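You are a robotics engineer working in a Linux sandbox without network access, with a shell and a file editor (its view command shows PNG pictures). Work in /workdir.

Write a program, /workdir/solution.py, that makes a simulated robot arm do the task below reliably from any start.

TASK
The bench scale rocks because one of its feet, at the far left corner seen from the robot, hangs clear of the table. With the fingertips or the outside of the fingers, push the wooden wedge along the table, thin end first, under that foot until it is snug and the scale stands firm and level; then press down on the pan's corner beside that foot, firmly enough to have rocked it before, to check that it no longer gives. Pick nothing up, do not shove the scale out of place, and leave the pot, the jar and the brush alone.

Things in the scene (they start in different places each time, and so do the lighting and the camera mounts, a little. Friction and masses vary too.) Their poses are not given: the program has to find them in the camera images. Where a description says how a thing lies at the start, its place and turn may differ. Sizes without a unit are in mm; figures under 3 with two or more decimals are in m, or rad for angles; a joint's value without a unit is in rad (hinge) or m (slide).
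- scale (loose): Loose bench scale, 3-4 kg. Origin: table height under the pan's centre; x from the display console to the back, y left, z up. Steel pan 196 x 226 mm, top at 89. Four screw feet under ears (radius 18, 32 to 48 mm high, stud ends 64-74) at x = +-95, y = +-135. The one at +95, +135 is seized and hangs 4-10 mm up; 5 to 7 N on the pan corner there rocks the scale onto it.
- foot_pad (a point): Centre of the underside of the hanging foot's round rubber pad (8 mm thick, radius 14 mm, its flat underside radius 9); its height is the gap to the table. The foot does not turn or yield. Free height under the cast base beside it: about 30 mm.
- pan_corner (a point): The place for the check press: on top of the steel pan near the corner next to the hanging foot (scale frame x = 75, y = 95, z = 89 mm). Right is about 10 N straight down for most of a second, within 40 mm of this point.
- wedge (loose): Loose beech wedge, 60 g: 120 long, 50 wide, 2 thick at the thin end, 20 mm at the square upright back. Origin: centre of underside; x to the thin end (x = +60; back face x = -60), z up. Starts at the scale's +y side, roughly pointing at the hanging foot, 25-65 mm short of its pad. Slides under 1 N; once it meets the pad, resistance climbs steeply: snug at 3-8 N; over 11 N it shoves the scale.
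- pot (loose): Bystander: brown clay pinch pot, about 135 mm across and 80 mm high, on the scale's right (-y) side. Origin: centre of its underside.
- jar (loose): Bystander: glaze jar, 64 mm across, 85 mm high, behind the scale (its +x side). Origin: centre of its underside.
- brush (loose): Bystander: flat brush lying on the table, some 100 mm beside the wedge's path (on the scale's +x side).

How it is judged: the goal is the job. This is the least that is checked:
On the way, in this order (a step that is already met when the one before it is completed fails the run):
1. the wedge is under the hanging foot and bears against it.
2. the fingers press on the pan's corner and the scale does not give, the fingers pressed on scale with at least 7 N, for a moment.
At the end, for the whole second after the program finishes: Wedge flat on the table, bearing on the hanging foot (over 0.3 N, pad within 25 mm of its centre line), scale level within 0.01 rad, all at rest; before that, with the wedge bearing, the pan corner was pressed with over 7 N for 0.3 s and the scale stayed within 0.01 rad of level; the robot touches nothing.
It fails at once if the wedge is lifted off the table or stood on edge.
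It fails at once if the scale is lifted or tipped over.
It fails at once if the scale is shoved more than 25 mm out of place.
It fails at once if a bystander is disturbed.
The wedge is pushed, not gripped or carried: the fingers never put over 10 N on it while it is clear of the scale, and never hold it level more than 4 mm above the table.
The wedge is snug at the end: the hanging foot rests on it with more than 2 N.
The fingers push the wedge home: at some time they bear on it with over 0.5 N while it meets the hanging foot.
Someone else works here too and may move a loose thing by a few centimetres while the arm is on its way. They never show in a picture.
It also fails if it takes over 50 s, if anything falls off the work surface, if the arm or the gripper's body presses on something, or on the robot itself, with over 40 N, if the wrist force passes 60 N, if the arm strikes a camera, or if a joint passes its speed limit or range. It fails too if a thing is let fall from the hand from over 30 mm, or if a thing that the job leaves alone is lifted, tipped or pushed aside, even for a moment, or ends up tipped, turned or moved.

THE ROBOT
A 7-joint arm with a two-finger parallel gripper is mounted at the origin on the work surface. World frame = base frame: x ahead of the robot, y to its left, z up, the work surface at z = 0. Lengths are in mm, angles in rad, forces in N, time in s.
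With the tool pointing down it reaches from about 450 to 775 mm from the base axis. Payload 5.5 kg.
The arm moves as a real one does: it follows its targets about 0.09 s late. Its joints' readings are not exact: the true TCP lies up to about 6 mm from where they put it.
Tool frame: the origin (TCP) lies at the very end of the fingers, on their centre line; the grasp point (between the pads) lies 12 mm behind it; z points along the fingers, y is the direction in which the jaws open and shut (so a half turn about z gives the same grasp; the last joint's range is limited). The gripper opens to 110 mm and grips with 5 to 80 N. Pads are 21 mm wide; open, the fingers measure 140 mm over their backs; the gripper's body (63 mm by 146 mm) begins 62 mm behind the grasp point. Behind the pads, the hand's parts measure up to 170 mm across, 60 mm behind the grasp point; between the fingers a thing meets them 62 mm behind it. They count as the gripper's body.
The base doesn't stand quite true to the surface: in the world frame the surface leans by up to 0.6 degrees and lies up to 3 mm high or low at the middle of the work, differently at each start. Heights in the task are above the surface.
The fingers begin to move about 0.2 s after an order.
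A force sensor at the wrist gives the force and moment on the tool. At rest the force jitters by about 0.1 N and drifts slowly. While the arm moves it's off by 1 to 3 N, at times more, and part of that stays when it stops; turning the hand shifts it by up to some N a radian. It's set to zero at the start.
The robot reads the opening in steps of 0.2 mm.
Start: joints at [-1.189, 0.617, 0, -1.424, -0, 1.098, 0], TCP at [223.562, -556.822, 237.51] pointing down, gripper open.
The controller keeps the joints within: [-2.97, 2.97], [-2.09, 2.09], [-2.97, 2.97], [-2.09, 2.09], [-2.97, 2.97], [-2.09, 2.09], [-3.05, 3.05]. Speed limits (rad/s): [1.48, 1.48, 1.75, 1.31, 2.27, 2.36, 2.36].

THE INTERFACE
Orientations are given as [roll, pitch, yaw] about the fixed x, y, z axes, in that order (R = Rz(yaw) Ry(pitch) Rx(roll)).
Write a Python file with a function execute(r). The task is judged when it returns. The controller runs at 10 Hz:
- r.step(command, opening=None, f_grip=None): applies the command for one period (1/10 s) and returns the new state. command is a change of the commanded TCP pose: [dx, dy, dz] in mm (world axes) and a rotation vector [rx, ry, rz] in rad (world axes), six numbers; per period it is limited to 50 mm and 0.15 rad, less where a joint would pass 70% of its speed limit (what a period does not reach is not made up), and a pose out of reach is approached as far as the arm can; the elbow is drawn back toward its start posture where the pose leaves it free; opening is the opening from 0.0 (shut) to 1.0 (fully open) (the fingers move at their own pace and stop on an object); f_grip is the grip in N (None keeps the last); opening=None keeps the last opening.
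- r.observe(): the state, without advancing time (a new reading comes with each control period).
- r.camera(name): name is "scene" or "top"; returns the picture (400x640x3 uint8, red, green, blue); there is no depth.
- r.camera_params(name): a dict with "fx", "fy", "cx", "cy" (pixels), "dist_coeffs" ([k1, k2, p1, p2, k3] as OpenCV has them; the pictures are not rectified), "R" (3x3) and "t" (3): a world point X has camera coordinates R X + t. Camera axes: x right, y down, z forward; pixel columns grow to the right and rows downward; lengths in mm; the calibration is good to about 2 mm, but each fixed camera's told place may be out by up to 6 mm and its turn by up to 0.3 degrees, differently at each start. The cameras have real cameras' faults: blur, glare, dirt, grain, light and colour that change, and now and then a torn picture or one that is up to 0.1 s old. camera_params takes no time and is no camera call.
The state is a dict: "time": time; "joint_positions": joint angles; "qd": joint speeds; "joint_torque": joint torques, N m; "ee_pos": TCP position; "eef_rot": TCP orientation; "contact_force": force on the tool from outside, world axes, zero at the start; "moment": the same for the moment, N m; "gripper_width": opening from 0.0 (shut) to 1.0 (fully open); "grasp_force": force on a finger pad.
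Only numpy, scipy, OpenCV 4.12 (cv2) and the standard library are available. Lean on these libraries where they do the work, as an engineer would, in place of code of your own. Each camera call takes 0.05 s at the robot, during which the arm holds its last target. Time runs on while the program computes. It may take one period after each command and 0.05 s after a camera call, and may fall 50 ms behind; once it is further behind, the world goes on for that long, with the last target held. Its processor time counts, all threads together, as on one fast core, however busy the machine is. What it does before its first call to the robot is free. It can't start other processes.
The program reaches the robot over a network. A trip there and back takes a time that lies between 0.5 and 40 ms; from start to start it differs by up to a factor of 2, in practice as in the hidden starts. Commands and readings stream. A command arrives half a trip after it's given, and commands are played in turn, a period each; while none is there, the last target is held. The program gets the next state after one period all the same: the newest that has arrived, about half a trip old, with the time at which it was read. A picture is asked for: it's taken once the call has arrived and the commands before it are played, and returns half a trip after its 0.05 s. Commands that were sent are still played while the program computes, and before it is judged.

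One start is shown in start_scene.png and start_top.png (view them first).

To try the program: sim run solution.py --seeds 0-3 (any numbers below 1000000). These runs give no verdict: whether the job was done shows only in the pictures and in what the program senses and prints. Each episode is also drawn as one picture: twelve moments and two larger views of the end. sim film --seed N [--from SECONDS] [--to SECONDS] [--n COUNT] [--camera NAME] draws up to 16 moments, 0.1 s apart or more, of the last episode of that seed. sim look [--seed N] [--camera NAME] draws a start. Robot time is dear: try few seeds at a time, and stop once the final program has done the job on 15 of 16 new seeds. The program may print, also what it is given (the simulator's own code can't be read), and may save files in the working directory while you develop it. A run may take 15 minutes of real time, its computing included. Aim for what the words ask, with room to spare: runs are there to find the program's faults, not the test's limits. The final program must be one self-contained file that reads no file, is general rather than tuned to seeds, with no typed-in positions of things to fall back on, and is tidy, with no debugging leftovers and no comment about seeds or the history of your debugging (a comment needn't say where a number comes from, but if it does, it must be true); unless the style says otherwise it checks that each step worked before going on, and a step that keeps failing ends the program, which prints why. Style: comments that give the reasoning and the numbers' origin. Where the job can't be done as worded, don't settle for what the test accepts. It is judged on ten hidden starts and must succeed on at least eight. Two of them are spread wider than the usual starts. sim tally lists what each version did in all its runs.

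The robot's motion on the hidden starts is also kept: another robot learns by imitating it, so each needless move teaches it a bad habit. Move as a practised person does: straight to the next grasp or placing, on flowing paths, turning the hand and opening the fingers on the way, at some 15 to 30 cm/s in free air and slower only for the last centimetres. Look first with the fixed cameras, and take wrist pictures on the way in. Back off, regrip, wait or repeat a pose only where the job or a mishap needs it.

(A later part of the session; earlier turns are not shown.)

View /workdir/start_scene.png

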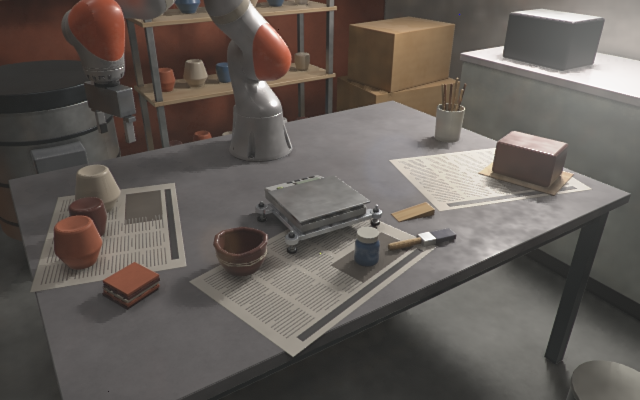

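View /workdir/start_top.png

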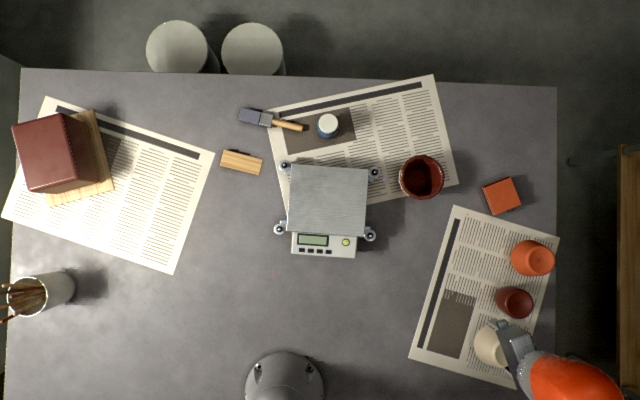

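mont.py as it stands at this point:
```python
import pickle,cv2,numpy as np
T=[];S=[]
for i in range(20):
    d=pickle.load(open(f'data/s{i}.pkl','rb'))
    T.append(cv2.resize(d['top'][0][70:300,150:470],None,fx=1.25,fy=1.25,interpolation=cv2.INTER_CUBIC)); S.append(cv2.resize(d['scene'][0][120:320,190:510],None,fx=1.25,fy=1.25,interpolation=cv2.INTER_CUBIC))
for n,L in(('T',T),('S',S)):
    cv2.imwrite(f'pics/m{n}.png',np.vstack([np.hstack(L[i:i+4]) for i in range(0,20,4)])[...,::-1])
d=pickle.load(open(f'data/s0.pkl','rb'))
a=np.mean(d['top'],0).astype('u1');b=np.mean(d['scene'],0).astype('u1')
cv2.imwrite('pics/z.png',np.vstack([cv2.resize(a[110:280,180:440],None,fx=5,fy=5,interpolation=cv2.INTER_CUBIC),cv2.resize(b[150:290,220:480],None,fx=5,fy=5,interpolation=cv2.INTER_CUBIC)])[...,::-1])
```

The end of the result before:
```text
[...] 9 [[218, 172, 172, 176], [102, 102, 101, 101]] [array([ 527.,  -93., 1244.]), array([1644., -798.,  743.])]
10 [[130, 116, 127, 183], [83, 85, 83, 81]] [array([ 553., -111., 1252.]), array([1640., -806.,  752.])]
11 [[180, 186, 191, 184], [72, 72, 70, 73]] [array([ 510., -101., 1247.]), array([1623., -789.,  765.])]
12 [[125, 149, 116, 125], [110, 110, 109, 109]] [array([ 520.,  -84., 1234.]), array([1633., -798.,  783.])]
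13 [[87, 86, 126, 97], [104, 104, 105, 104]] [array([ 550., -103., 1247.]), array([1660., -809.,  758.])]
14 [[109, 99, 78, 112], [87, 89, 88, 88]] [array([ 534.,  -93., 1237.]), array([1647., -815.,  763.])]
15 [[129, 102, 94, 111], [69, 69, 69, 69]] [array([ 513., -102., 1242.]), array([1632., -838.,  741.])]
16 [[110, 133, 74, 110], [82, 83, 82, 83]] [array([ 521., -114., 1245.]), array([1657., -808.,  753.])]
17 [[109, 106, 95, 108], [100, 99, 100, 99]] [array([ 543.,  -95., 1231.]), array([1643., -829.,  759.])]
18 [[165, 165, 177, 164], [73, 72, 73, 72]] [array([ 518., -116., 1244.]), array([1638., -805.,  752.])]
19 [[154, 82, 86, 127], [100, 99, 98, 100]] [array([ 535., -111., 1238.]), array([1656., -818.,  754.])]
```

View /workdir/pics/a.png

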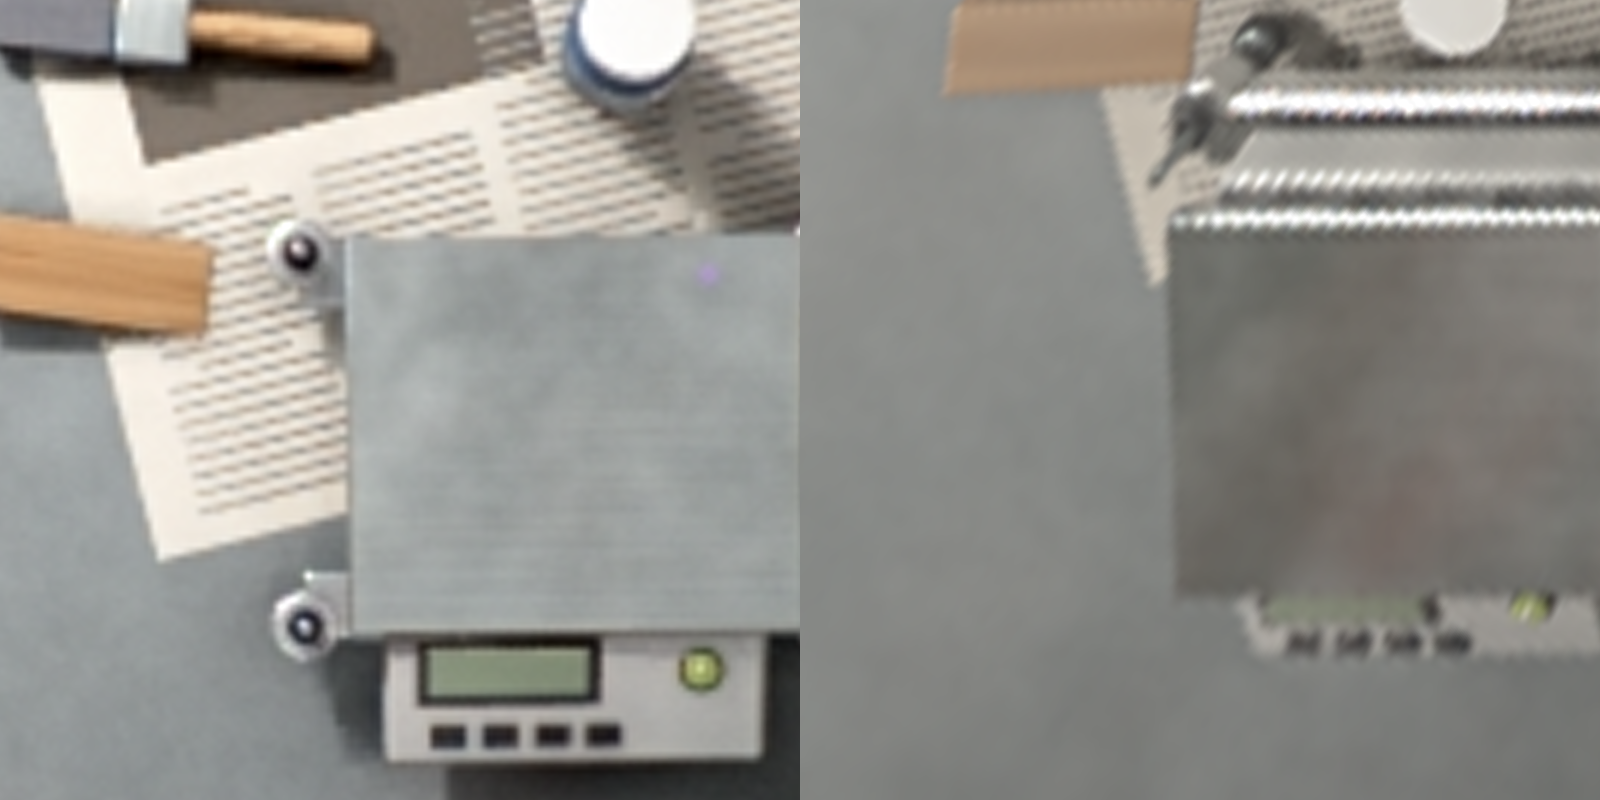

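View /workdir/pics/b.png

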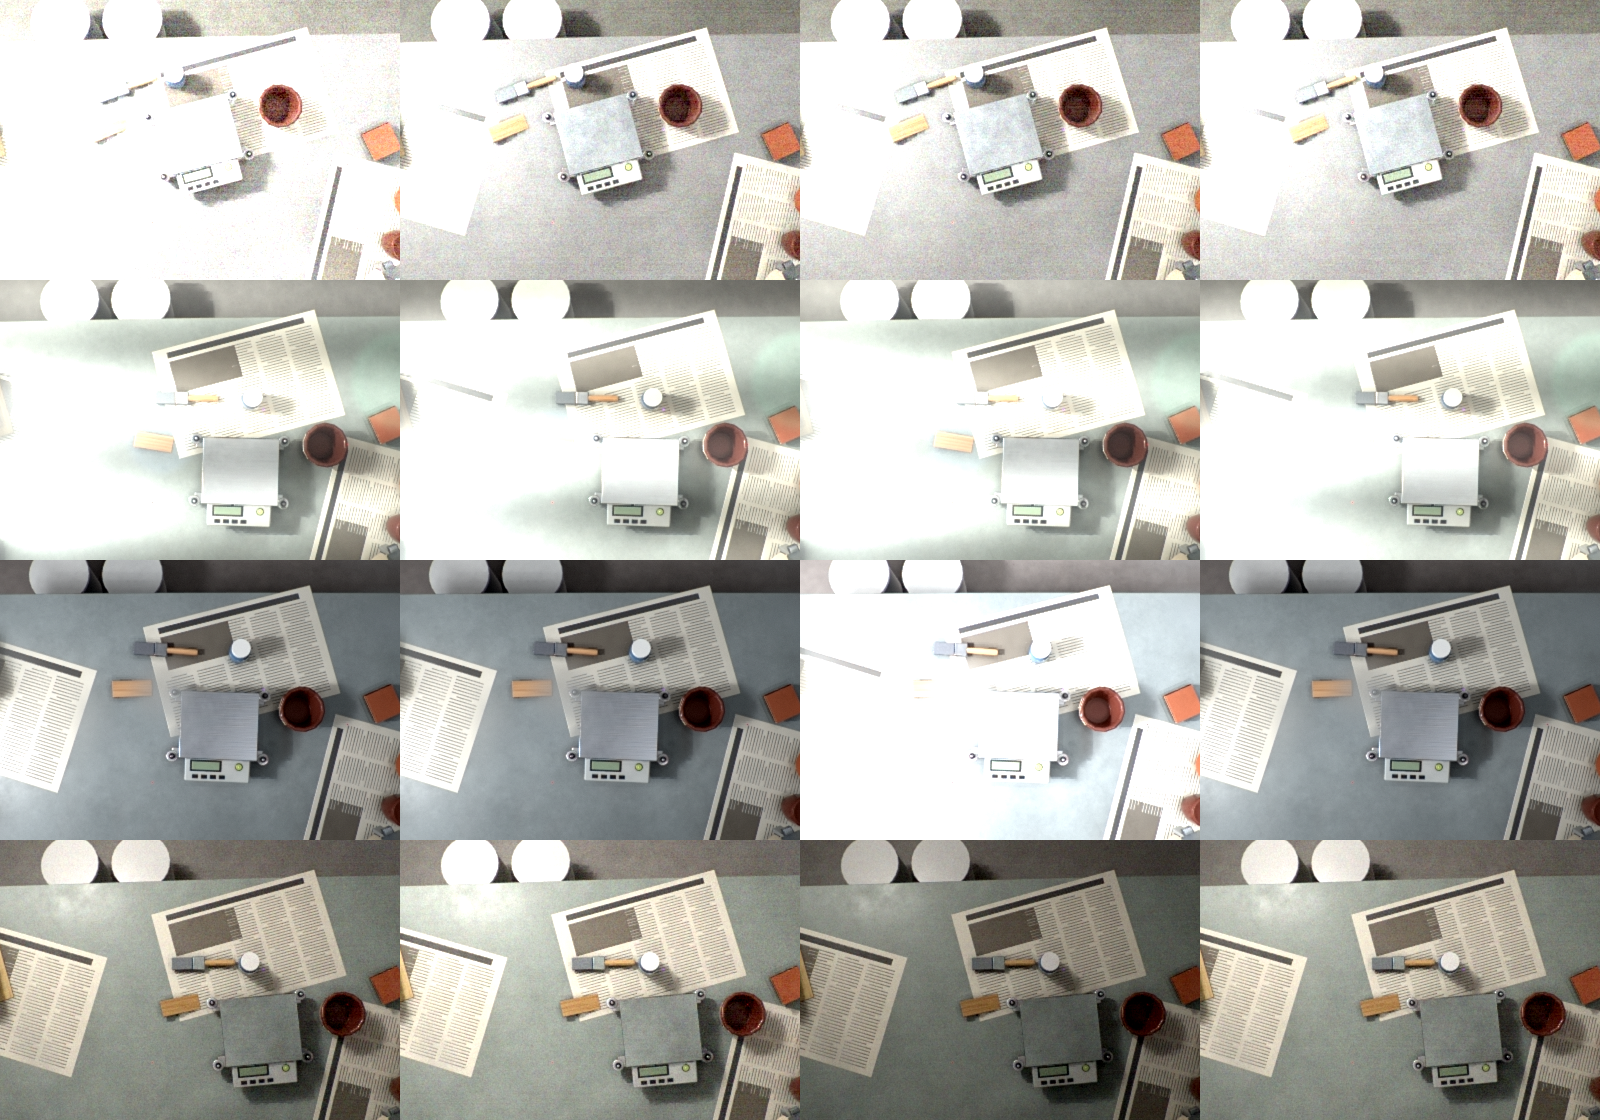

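```bash
cd /workdir; cat > vis.py <<'E'
import cv2
import numpy as np
from scipy import ndimage, optimize
from scipy.interpolate import BSpline
from scipy.spatial.transform import Rotation

# Geometry from the task description (mm). A pose is (x, y, yaw) on the table.
FOOT = np.array([95.0, 135.0])          # hanging foot, scale frame
PAN_CORNER = np.array([75.0, 95.0])     # place for the check press, scale frame
PAN_HALF_X, PAN_HALF_Y, PAN_TOP = 98.0, 113.0, 89.0
WEDGE_HALF_X, WEDGE_HALF_Y, WEDGE_THIN, WEDGE_THICK = 60.0, 25.0, 2.0, 20.0


class Failure(Exception):
    """A step that did not work; the message says why."""


def unit(yaw):
    return np.array([np.cos(yaw), np.sin(yaw)])


def wrap(angle):
    return (angle + np.pi) % (2 * np.pi) - np.pi


def bearing(vector):
    return np.arctan2(vector[1], vector[0])


def to_world(pose, points):
    """Points (x, y) or (x, y, z) of a thing's own frame, in the world."""
    out = np.array(points, float)
    c, s = unit(pose[2])
    out[..., :2] = out[..., :2] @ [[c, s], [-s, c]] + pose[:2]
    return out


def to_local(pose, point):
    c, s = unit(pose[2])
    return (point[:2] - pose[:2]) @ [[c, -s], [s, c]]


# ---------------------------------------------------------------- seeing

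class Camera:
    def __init__(self, r, name):
        p = r.camera_params(name)
        self.name = name
        self.R = np.array(p["R"], float)
        self.place = -self.R.T @ p["t"]
        self.focal = np.array([p["fx"], p["fy"]])
        self.centre = np.array([p["cx"], p["cy"]])
        self.dist = p["dist_coeffs"]

    def project(self, points):
        """OpenCV's lens model, without the Jacobian that makes cv2.projectPoints slow on big grids."""
        c = (points - self.place) @ self.R.T
        x, y = c[..., 0] / c[..., 2], c[..., 1] / c[..., 2]
        k1, k2, p1, p2, k3 = self.dist
        q = x * x + y * y
        gain = 1 + q * (k1 + q * (k2 + q * k3)) + 2 * (p1 * y + p2 * x)
        return np.stack([x * gain + p2 * q, y * gain + p1 * q], -1) * self.focal + self.centre

    def information(self, point):
        """Inverse covariance of a place on the table as this camera reports it."""
        ray = point - self.place
        reach = np.linalg.norm(ray)
        across = np.eye(3) - np.outer(ray, ray) / reach ** 2
        # The mount may be out by 6 mm and 0.3 degrees; only the part across the ray shows.
        return across[:2, :2] / (6.0 ** 2 + (np.radians(0.3) * reach) ** 2)


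def sample(features, pixels):
    return cv2.remap(features, pixels.astype(np.float32), None, cv2.INTER_LINEAR)


def gradients(image):
    return (cv2.Sobel(image, cv2.CV_32F, 1, 0, scale=1 / 8),
            cv2.Sobel(image, cv2.CV_32F, 0, 1, scale=1 / 8))


def edge_probes(camera, pose, starts, ends, count):
    """Points along model edges, and the picture direction to each edge's left (inside of an outline)."""
    starts, ends = np.array(starts, float), np.array(ends, float)
    share = (np.arange(count) + 0.5) / count
    points = starts[:, None] + share[:, None] * (ends - starts)[:, None]
    a, b = camera.project(to_world(pose, [starts, ends]))
    normals = np.arctan2(a[:, 0] - b[:, 0], b[:, 1] - a[:, 1])
    return points.reshape(-1, 3), np.repeat(normals, count)


class ScaleModel:
    """The pan's outline, lighter or darker than its surroundings, and the small black parts."""

    @staticmethod
    def features(picture):
        # Ratios of brightness do not depend on the exposure, hence the logarithm.
        grey = cv2.cvtColor(picture, cv2.COLOR_RGB2GRAY).astype(np.float32)
        grey = cv2.log(cv2.GaussianBlur(grey, (0, 0), 1.0) + 15)
        gx, gy = gradients(grey)
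        norm = gx * gx + gy * gy + 0.03 ** 2
        dark = cv2.morphologyEx(grey, cv2.MORPH_BLACKHAT, np.ones((11, 11), np.uint8))
        # Channels: cosine and sine of twice the edge normal's angle, and "dark spot here".
        stack = cv2.merge([(gx * gx - gy * gy) / norm, 2 * gx * gy / norm, dark / (dark + 0.4)])
        return cv2.GaussianBlur(stack, (0, 0), 1.0)

    @staticmethod
    def probes(camera, pose):
        signs = np.array([[1, 1], [-1, 1], [-1, -1], [1, -1]])
        pan = np.c_[signs * [PAN_HALF_X, PAN_HALF_Y], np.full(4, PAN_TOP)]
        rim, normal = edge_probes(camera, pose, pan, np.roll(pan, -1, 0), 10)
        # Lock nuts on the ears and the console's keys, both measured in the camera pictures.
        spots = [(x, y, 53) for x, y in signs * FOOT]
        if camera.name == "top":
            spots += [(-149, y, 74) for y in (62, 36, 10, -16)]
        else:
            # From the side, the rubber pads show too, save the one behind the scale.
            spots += [(95, 135, 12), (95, -135, 5), (-95, -135, 5)]
            spots.remove((-95, 135, 53))
        # The pan itself is blank, which tells it from newsprint.
        blank = [(x, y, PAN_TOP) for x in (-60, 0, 60) for y in (-75, 0, 75)]
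        weights = np.vstack([np.c_[np.cos(2 * normal), np.sin(2 * normal), 0 * normal] / len(rim),
                             np.tile([0, 0, 1.5 / len(spots)], (len(spots), 1)),
                             np.tile([0, 0, -1.5 / len(blank)], (len(blank), 1))])
        return np.vstack([rim, spots, blank]), weights

    @staticmethod
    def quality(responses):
        return responses.sum()


class WedgeModel:
    """The wedge's silhouette, across which the colour turns to that of wood."""

    @staticmethod
    def features(picture):
        red, _, blue = cv2.split(cv2.GaussianBlur(picture.astype(np.float32), (0, 0), 1.2))
        # Dividing by the brightness of the neighbourhood, not the pixel, leaves the edge in its place.
        gx, gy = gradients(red - blue)
        light = cv2.blur(red + blue, (21, 21)) + 30
        norm = cv2.magnitude(gx, gy) + 0.04 * light
        return cv2.merge([gx / norm, gy / norm])

    @staticmethod
    def probes(camera, pose):
        x, y = WEDGE_HALF_X, WEDGE_HALF_Y
        eye = to_local(pose, camera.place)
        # Where a side faces the camera the silhouette follows its lower edge, else its upper one.
        left, right, back = eye[1] < y, eye[1] > -y, eye[0] > -x
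        starts = [(x, y, WEDGE_THIN * left), (-x, -y, WEDGE_THICK * right),
                  (-x, y, WEDGE_THICK * back), (x, -y, 0)]
        ends = [(-x, y, WEDGE_THICK * left), (x, -y, WEDGE_THIN * right),
                (-x, -y, WEDGE_THICK * back), (x, y, 0)]
        points, normal = edge_probes(camera, pose, starts, ends, 12)
        return points, np.c_[np.cos(normal), np.sin(normal)] / len(points)

    @staticmethod
    def quality(responses):
        # Both long sides and an end must show: the brush's narrow handle can only match one side.
        left, right, back, tip = 4 * responses.reshape(4, -1).sum(1)
        return min(left, right, max(back, tip))


GRID = 4.0  # search pitch in mm, a little over one pixel


def score_poses(model, camera, features, centre, cells, yaws):
    """The model's score for every yaw and every grid place within `cells` of `centre`."""
    probes = [model.probes(camera, np.r_[centre, yaw]) for yaw in yaws]
    margin = int(np.linalg.norm(probes[0][0][:, :2], axis=1).max() / GRID) + 2
    axis = GRID * np.arange(-cells - margin, cells + margin + 1)
    x, y = np.meshgrid(centre[0] + axis, centre[1] + axis, indexing="ij")
    size = 2 * cells + 1
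    scores = np.zeros((len(yaws), size, size), np.float32)
    planes = {}  # the features laid out on level planes, where moving the model is a mere shift
    for score, yaw, (points, weights) in zip(scores, yaws, probes):
        shifts = np.rint(to_world(np.array([0, 0, yaw]), points) / GRID).astype(int) + [margin, margin, 0]
        for (i, j, level), weight in zip(shifts.tolist(), weights.tolist()):
            if level not in planes:
                pixels = camera.project(np.dstack([x, y, np.full_like(x, level * GRID)]))
                planes[level] = cv2.split(sample(features, pixels))
            for plane, w in zip(planes[level], weight):
                if w:
                    cv2.scaleAdd(plane[i:i + size, j:j + size], w, score, score)
    return scores


def search(model, views, centre, radius, yaws, slack):
    """Best grid pose for all views together, given for each view, as they may disagree by `slack` mm."""
    cells, play = int(radius / GRID), int(slack / GRID)
    scores = [score_poses(model, camera, features, centre, cells, yaws) for camera, features in views]
    window = np.ones((2 * play + 1,) * 2, np.uint8)
    joint = sum(np.array([cv2.dilate(layer, window) for layer in score]) for score in scores)
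    k, i, j = np.unravel_index(joint.argmax(), joint.shape)
    low = np.maximum([i - play, j - play], 0)
    poses = []
    for score in scores:
        cell = low + ndimage.maximum_position(score[k, low[0]:i + play + 1, low[1]:j + play + 1])
        poses.append(np.r_[centre + GRID * (cell - cells), yaws[k]])
    return poses


def refine(model, camera, features, pose):
    """The best pose near a grid pose, and how well the picture supports it."""
    points, weights = model.probes(camera, pose)
    step = np.array([3.0, 3.0, 0.03])

    def responses(change):
        pixels = camera.project(to_world(pose + change * step, points))
        return (sample(features, pixels[None])[0] * weights).sum(1)

    best = optimize.minimize(lambda change: -responses(change).sum(), np.zeros(3), method="Nelder-Mead",
                             options=dict(initial_simplex=np.vstack([np.zeros(3), np.eye(3)]) - 0.25,
                                          xatol=0.07, fatol=1.0, maxfev=90)).x
    return pose + best * step, model.quality(responses(best))
E
cat > t1.py <<'E'
from vis import *
import pickle,time,sys
cv2.setNumThreads(1)
np.set_printoptions(precision=2,suppress=True,linewidth=200)
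class R:
    def __init__(s,d):s.d=d
    def camera_params(s,n):return s.d[n+'_p']
for i in range(20):
    d=pickle.load(open(f'data/s{i}.pkl','rb'))
    for k in (0,2,3) if i in(0,9,11) else (0,):
        cams=[Camera(R(d),n) for n in('top','scene')]
        t=time.time()
        v=[(c,ScaleModel.features(d[c.name][k])) for c in cams]
        ps=search(ScaleModel,v,np.array([550.,0]),320,np.arange(-.8,.81,.05),20)
        S=[refine(ScaleModel,*a,p) for a,p in zip(v,ps)]
        t1=time.time()
        f=[to_world(s[0],FOOT) for s in S]
        cams[1].place[:2]+=S[0][0][:2]-S[1][0][:2]
        v=[(c,WedgeModel.features(d[c.name][k])) for c in cams]
        ps=search(WedgeModel,v,to_world(S[0][0],FOOT+[0,120]),100,S[0][0][2]-np.pi/2+np.arange(-.7,.71,.07),4)
        W=[refine(WedgeModel,*a,p) for a,p in zip(v,ps)]
        print(i,k,S[0][0],S[1][0]-S[0][0],'q %.2f %.2f'%(S[0][1],S[1][1]),'|',W[0][0],W[1][0]-W[0][0],'q %.2f %.2f'%(W[0][1],W[1][1]),to_local(W[0][0],f[0]),'%.2f %.2f'%(t1-t,time.time()-t1))
E
OMP_NUM_THREADS=1 python3 t1.py
```

```text
0 0 [ 555.62 -144.19   -0.05] [-19.81  10.89   0.01] q 1.36 1.46 | [676.13 124.25  -1.53] [-8.66  6.19  0.01] q 0.49 0.51 [137.92 -24.29] 0.09 0.03
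0 2 [ 555.69 -143.46   -0.05] [-20.35  10.1    0.  ] q 1.00 1.46 | [683.73 118.37  -1.48] [-15.91  12.08  -0.03] q -0.05 0.50 [128.5  -38.61] 0.07 0.03
0 3 [ 555.73 -144.2    -0.06] [-20.35  11.02   0.01] q 1.37 1.47 | [676.21 124.11  -1.52] [-8.31  5.98  0.02] q 0.49 0.50 [137.82 -24.81] 0.07 0.03
1 0 [619.97  13.58   0.29] [ 11.88 -16.6    0.  ] q 1.40 1.54 | [629.82 280.35  -1.3 ] [-4.01  6.05  0.04] q 0.50 0.43 [117.22  10.85] 0.07 0.02
2 0 [ 564.01 -212.53   -0.03] [ 0.55 -1.82  0.03] q 1.55 1.50 | [668.4   50.31  -1.75] [-12.7    7.56   0.01] q 0.55 0.47 [129.57  17.67] 0.08 0.03
3 0 [437.27 -85.69   0.16] [12.83 -8.46  0.02] q 1.37 1.51 | [474.53 174.22  -1.52] [-4.71  4.38  0.04] q 0.57 0.52 [113.54  29.81] 0.07 0.03
4 0 [ 444.71 -147.83   -0.03] [-12.39   4.05   0.01] q 1.53 1.48 | [549.89  98.57  -1.72] [-5.33  6.19  0.02] q 0.58 0.52 [114.23  11.13] 0.08 0.02
5 0 [462.08 -23.16   0.05] [-3.65 -7.54  0.03] q 1.26 1.21 | [527.06 227.97  -1.67] [-3.5  11.4   0.02] q 0.42 0.45 [108.58  34.29] 0.07 0.02
6 0 [ 575.43 -114.12    0.11] [ 1.12  2.05 -0.  ] q 1.55 1.52 | [622.03 155.48  -1.29] [-5.86  2.03  0.04] q 0.59 0.39 [129.77  -2.39] 0.07 0.02
7 0 [ 405.81 -223.73    0.03] [-1.31  5.79  0.01] q 1.63 1.43 | [483.5   48.41  -1.42] [-10.28   7.93   0.03] q 0.58 0.47 [134.87  -7.  ] 0.07 0.02
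8 0 [ 445.06 -218.26    0.23] [22.64 -7.97  0.01] q 1.62 1.34 | [490.77  49.9   -1.38] [-6.    0.18  0.  ] q 0.58 0.52 [115.65  -7.1 ] 0.07 0.03
9 0 [654.23 -76.57   0.23] [-9.07 -2.71 -0.  ] q 0.92 1.43 | [684.07 214.23  -1.19] [4.01 1.41 0.03] q 0.00 0.54 [139.22 -21.93] 0.07 0.03
9 2 [654.65 -76.84   0.23] [-10.61  -2.93  -0.  ] q 1.30 1.44 | [690.35 206.04  -1.18] [-0.24  9.26  0.01] q 0.24 0.54 [129.73 -25.6 ] 0.07 0.02
9 3 [654.49 -76.62   0.23] [-9.22 -3.35  0.01] q 1.30 1.43 | [689.81 205.92  -1.18] [-1.5  10.29  0.01] q 0.25 0.54 [129.75 -24.89] 0.07 0.03
10 0 [ 486.11 -152.61   -0.  ] [6.03 2.4  0.01] q 1.49 1.36 | [579.99  87.11  -1.45] [-9.19  6.61  0.03] q 0.58 0.55 [104.17 -11.39] 0.07 0.02
11 0 [ 474.02 -184.65   -0.04] [  8.64 -11.34   0.02] q 1.26 1.49 | [563.57  80.22  -1.73] [-3.02  6.39 -0.02] q 0.28 0.53 [130.41  31.94] 0.07 0.03
11 2 [ 473.92 -184.96   -0.04] [  8.87 -10.98   0.02] q 1.19 1.49 | [563.94  80.72  -1.73] [-3.6   5.67 -0.02] q 0.32 0.53 [131.45  31.54] 0.07 0.03
11 3 [ 474.02 -185.12   -0.04] [  8.77 -10.83   0.02] q 1.21 1.49 | [558.36  78.77  -1.75] [2.27 7.35 0.  ] q 0.00 0.53 [128.03  39.47] 0.07 0.02
12 0 [ 581.71 -205.21    0.01] [19.06 -9.98  0.  ] q 1.46 1.26 | [670.04  38.85  -1.69] [-9.47 -0.02 -0.01] q 0.50 0.37 [106.61  17.74] 0.07 0.02
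13 0 [544.27 -54.62   0.04] [ 0.09 -7.86 -0.01] q 1.37 1.44 | [612.33 221.52  -1.7 ] [-3.74  2.41  0.01] q 0.54 0.54 [133.21  38.23] 0.07 0.03
14 0 [ 508.89 -118.99    0.26] [-3.28 -3.1  -0.01] q 1.42 1.35 | [536.31 154.75  -1.21] [-1.23  3.93  0.01] q 0.51 0.54 [121.53 -13.95] 0.08 0.03
15 0 [ 553.34 -159.4     0.08] [12.4  -8.24  0.01] q 1.35 1.42 | [630.22  92.61  -1.57] [-9.53  7.54  0.01] q 0.51 0.52 [110.13   7.06] 0.07 0.03
16 0 [ 485.87 -248.42    0.06] [11.11  8.8   0.02] q 1.35 1.22 | [567.58  -5.41  -1.37] [-5.82  2.05  0.01] q 0.53 0.47 [101.25 -15.77] 0.08 0.03
17 0 [511.76 -77.6    0.08] [ 13.95 -11.36   0.03] q 1.44 1.34 | [575.01 179.75  -1.45] [-11.37   5.67   0.04] q 0.56 0.44 [116.46   5.94] 0.07 0.03
18 0 [ 473.5  -113.63   -0.03] [11.08 -1.95  0.01] q 1.48 1.43 | [589.8  140.99  -1.56] [-5.15  3.95  0.01] q 0.52 0.55 [121.93 -19.14] 0.08 0.03
19 0 [497.37 -35.8   -0.02] [-9.47 -4.87  0.01] q 1.39 1.38 | [590.93 222.11  -1.57] [-7.05  9.21  0.02] q 0.43 0.52 [125.19   4.94] 0.07 0.02
```

```bash
cd /workdir; cat > t2.py <<'E'
from vis import *
import pickle,time,sys
class R:
    def __init__(s,d):s.d=d
    def camera_params(s,n):return s.d[n+'_p']
rows=[]
for i in (2,11,17):
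    d=pickle.load(open(f'data/s{i}.pkl','rb'));k=0
    cams=[Camera(R(d),n) for n in('top','scene')]
    v=[(c,ScaleModel.features(d[c.name][k])) for c in cams]
    ps=search(ScaleModel,v,np.array([550.,0]),320,np.arange(-.8,.81,.05),20)
    S=[refine(ScaleModel,*a,p) for a,p in zip(v,ps)]
    v=[(c,WedgeModel.features(d[c.name][k])) for c in cams]
    ps=search(WedgeModel,v,to_world(S[0][0],FOOT+[0,120]),100,S[0][0][2]-np.pi/2+np.arange(-.7,.71,.07),16)
    W=[refine(WedgeModel,*a,p) for a,p in zip(v,ps)]
    row=[]
    for c,s,w in zip(cams,S,W):
        o=(c.project(to_world(s[0],[0,70,40]))-[115,55]).astype(int)
        if c.name=='top':o[0]+=25
        Z=5
        im=cv2.resize(d[c.name][k][o[1]:o[1]+110,o[0]:o[0]+(180 if c.name=='top' else 230)],None,fx=Z,fy=Z,interpolation=cv2.INTER_CUBIC)
        for M,p in((ScaleModel,s[0]),(WedgeModel,w[0])):
            for u in c.project(to_world(p,M.probes(c,p)[0])):cv2.circle(im,tuple(((u-o+.5)*Z).astype(int).tolist()),1,(255,0,0),-1)
        row.append(im)
    rows.append(np.hstack(row))
cv2.imwrite('pics/a.png',np.vstack(rows)[...,::-1])
E
python3 t2.py
```

View /workdir/pics/a.png

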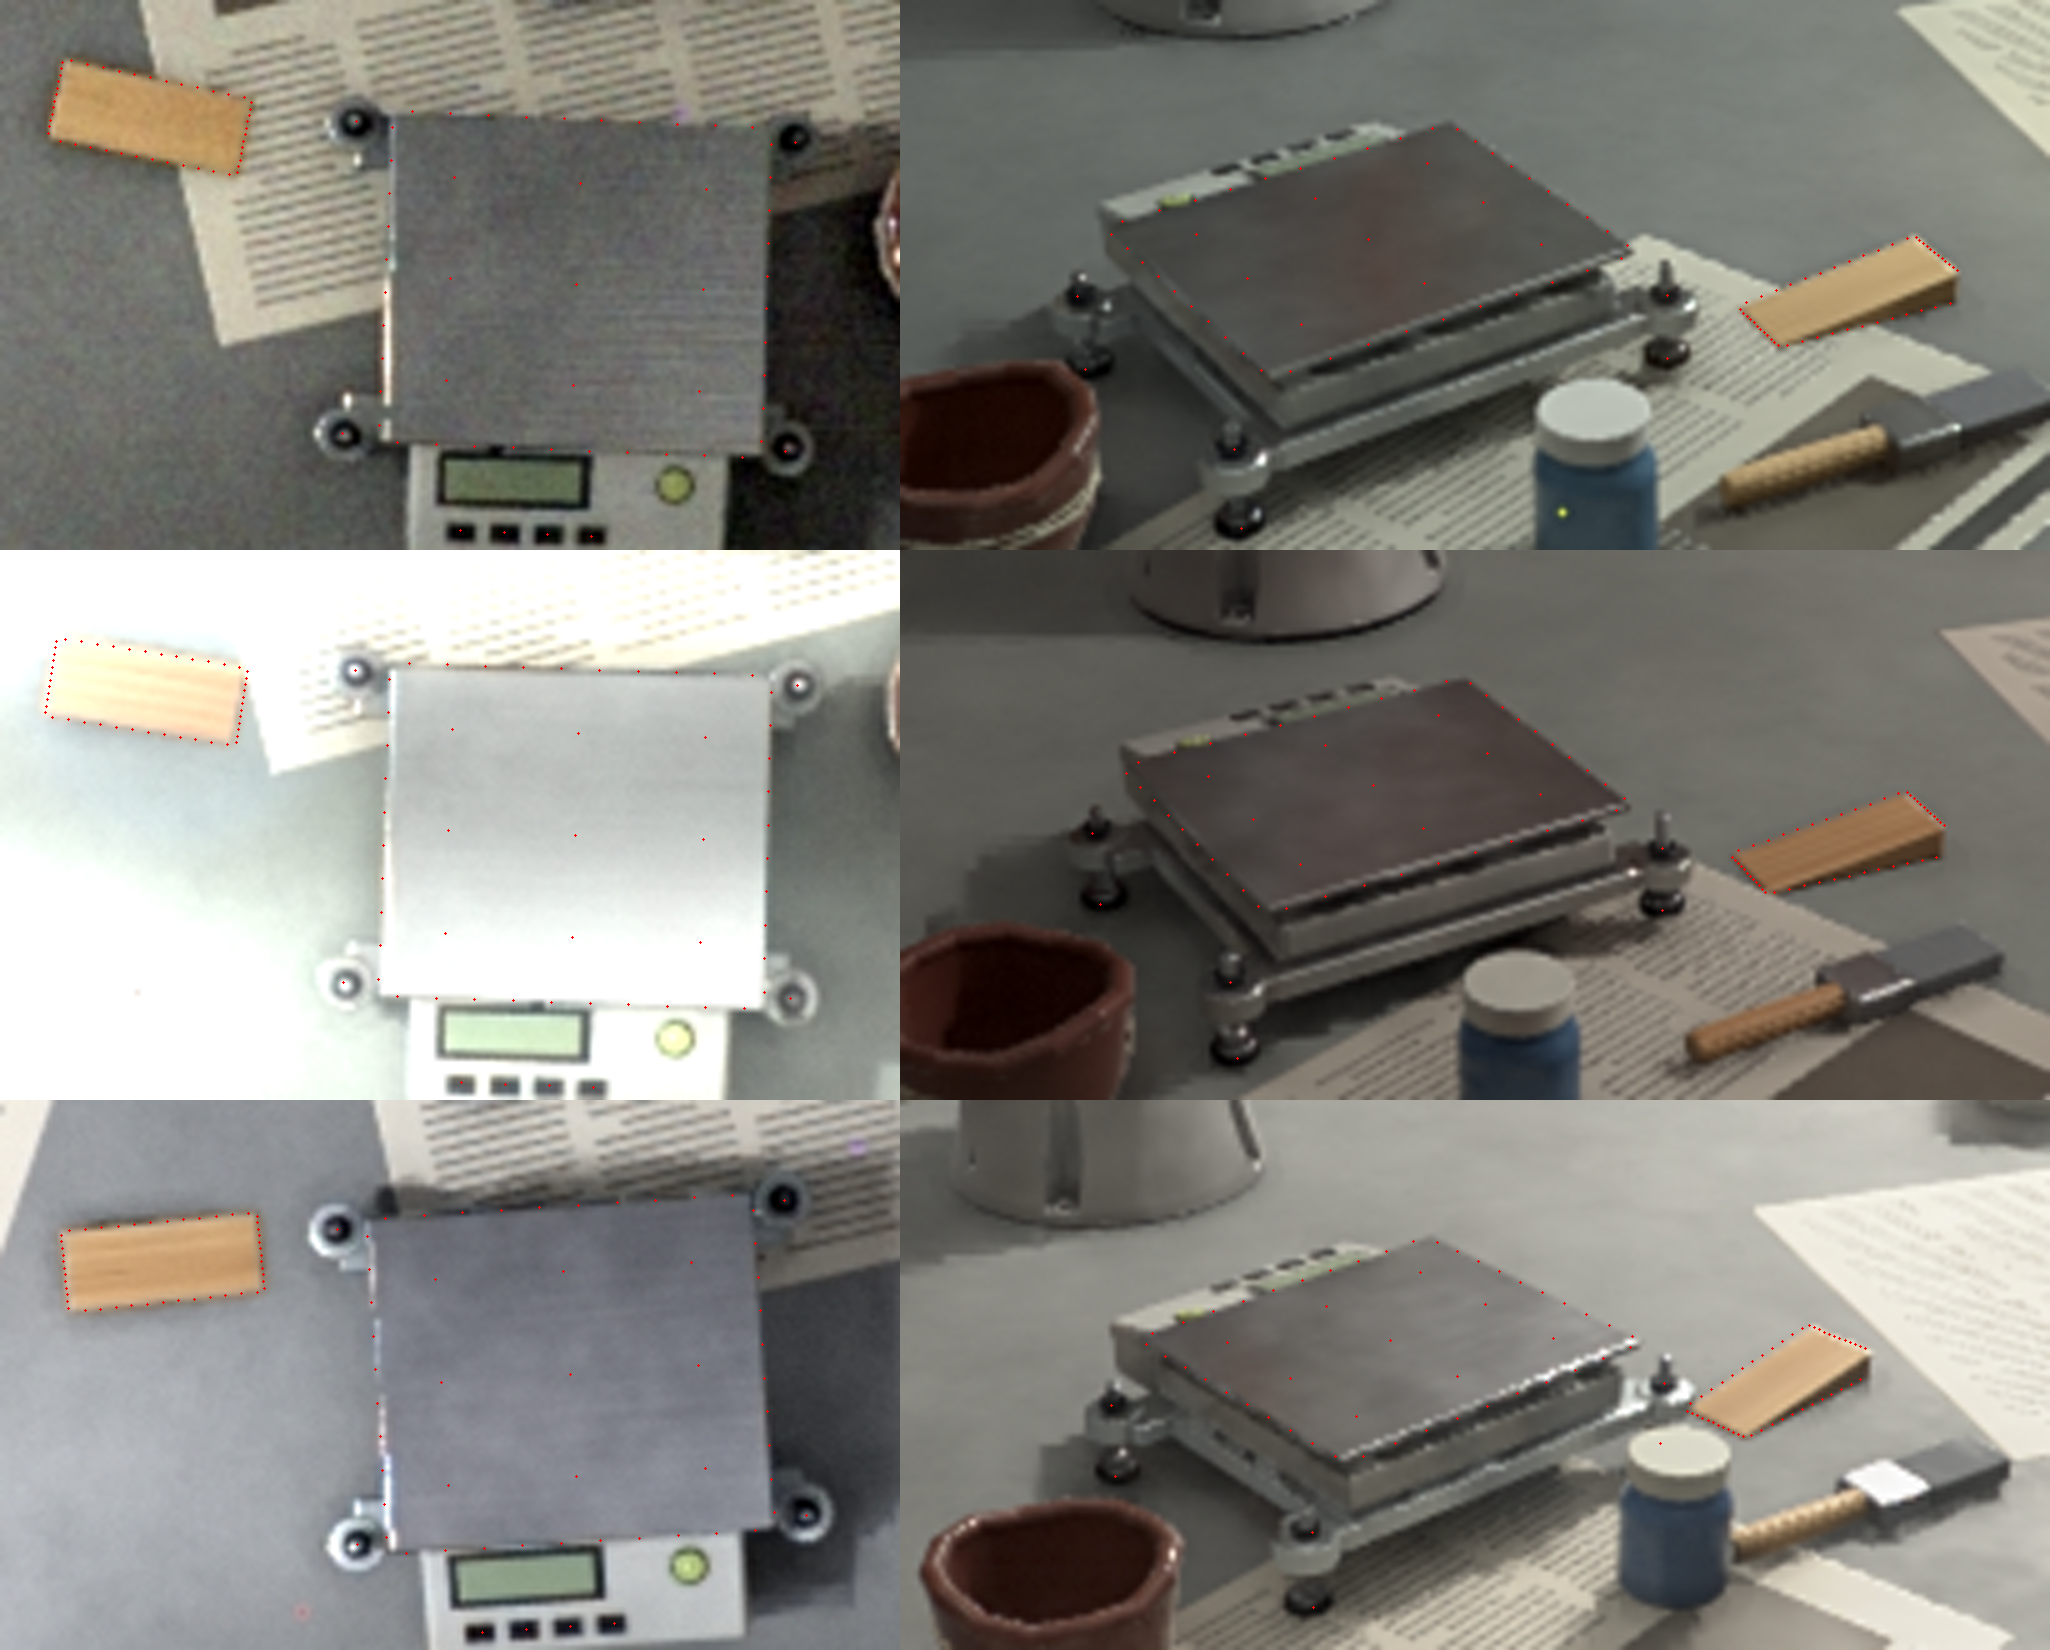

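```bash
cd /workdir; sed -i 's/(95, 135, 12), (95, -135, 5), (-95, -135, 5)/(95, 135, 13), (95, -135, 6), (-95, -135, 6)/' vis.py; cat > t3.py <<'E'
from vis import *
import pickle,time,sys
np.set_printoptions(precision=3,suppress=True,linewidth=200)
class R:
    def __init__(s,d):s.d=d
    def camera_params(s,n):return s.d[n+'_p']
def mk(sig,k,e):
    def f(p):
        red,_,blue=cv2.split(p.astype(np.float32))
        gx,gy=gradients(cv2.GaussianBlur((red-blue)/(red+blue+e),(0,0),sig))
        n=cv2.magnitude(gx,gy)+k
        return cv2.merge([gx/n,gy/n])
    return f
D=[]
op=ScaleModel.probes
for dz in (0,-3):
  def pr(c,p):
    a,w=op(c,p)
    if c.name=='scene':a[a[:,2]<20,2]+=dz; a[:40,2]+=dz*2/3
    return a,w
  ScaleModel.probes=pr
  D=[]
  for i in range(20):
    d=pickle.load(open(f'data/s{i}.pkl','rb'));k=0 if i!=9 else 2
    cams=[Camera(R(d),n) for n in('top','scene')]
    v=[(c,ScaleModel.features(d[c.name][k])) for c in cams]
    ps=search(ScaleModel,v,np.array([550.,0]),320,np.arange(-.8,.81,.05),20)
    S=[refine(ScaleModel,*a,p) for a,p in zip(v,ps)]
    cams[1].place[:2]+=to_world(S[0][0],FOOT*.0)-to_world(S[1][0],FOOT*.0)
    D.append((d,k,cams,S))
  e=np.array([S[1][0]-S[0][0] for *_,S in D]);print('scale',e.mean(0),e.std(0))
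  for f in (WedgeModel.features,mk(1.2,.04,30),mk(1.0,.04,10)):
    E=[];Q=[]
    for d,k,cams,S in D:
        v=[(c,f(d[c.name][k])) for c in cams]
        ps=search(WedgeModel,v,to_world(S[0][0],FOOT+[0,120]),100,S[0][0][2]-np.pi/2+np.arange(-.7,.71,.07),4)
        W=[refine(WedgeModel,*a,p) for a,p in zip(v,ps)]
        ft=to_world(S[0][0],FOOT)
        E.append(np.r_[W[1][0]-W[0][0],to_local(W[1][0],ft)-to_local(W[0][0],ft)]);Q.append([w[1] for w in W])
    print(np.mean(E,0),np.std(E,0),np.min(Q,0))
E
python3 t3.py
```

```text
scale [ 3.645 -3.615  0.011] [10.957  7.148  0.012]
[-6.483  5.59   0.017  5.913  3.944] [3.253 3.003 0.016 3.002 3.958] [0.241 0.368]
[-4.651  5.045  0.015  5.229  2.475] [3.521 2.837 0.017 2.823 4.506] [0.267 0.383]
[-4.446  4.986  0.013  5.125  2.537] [3.626 2.753 0.018 2.755 4.561] [0.277 0.421]
scale [ 1.482 -1.921  0.013] [10.997  7.161  0.012]
[-4.362  3.935  0.018  4.059  1.938] [3.132 3.095 0.017 3.141 3.899] [0.241 0.367]
[-2.491  3.362  0.016  3.354  0.392] [3.342 2.942 0.017 2.978 4.294] [0.267 0.384]
[-2.326  3.323  0.013  3.272  0.591] [3.382 2.829 0.018 2.87  4.293] [0.277 0.422]
```

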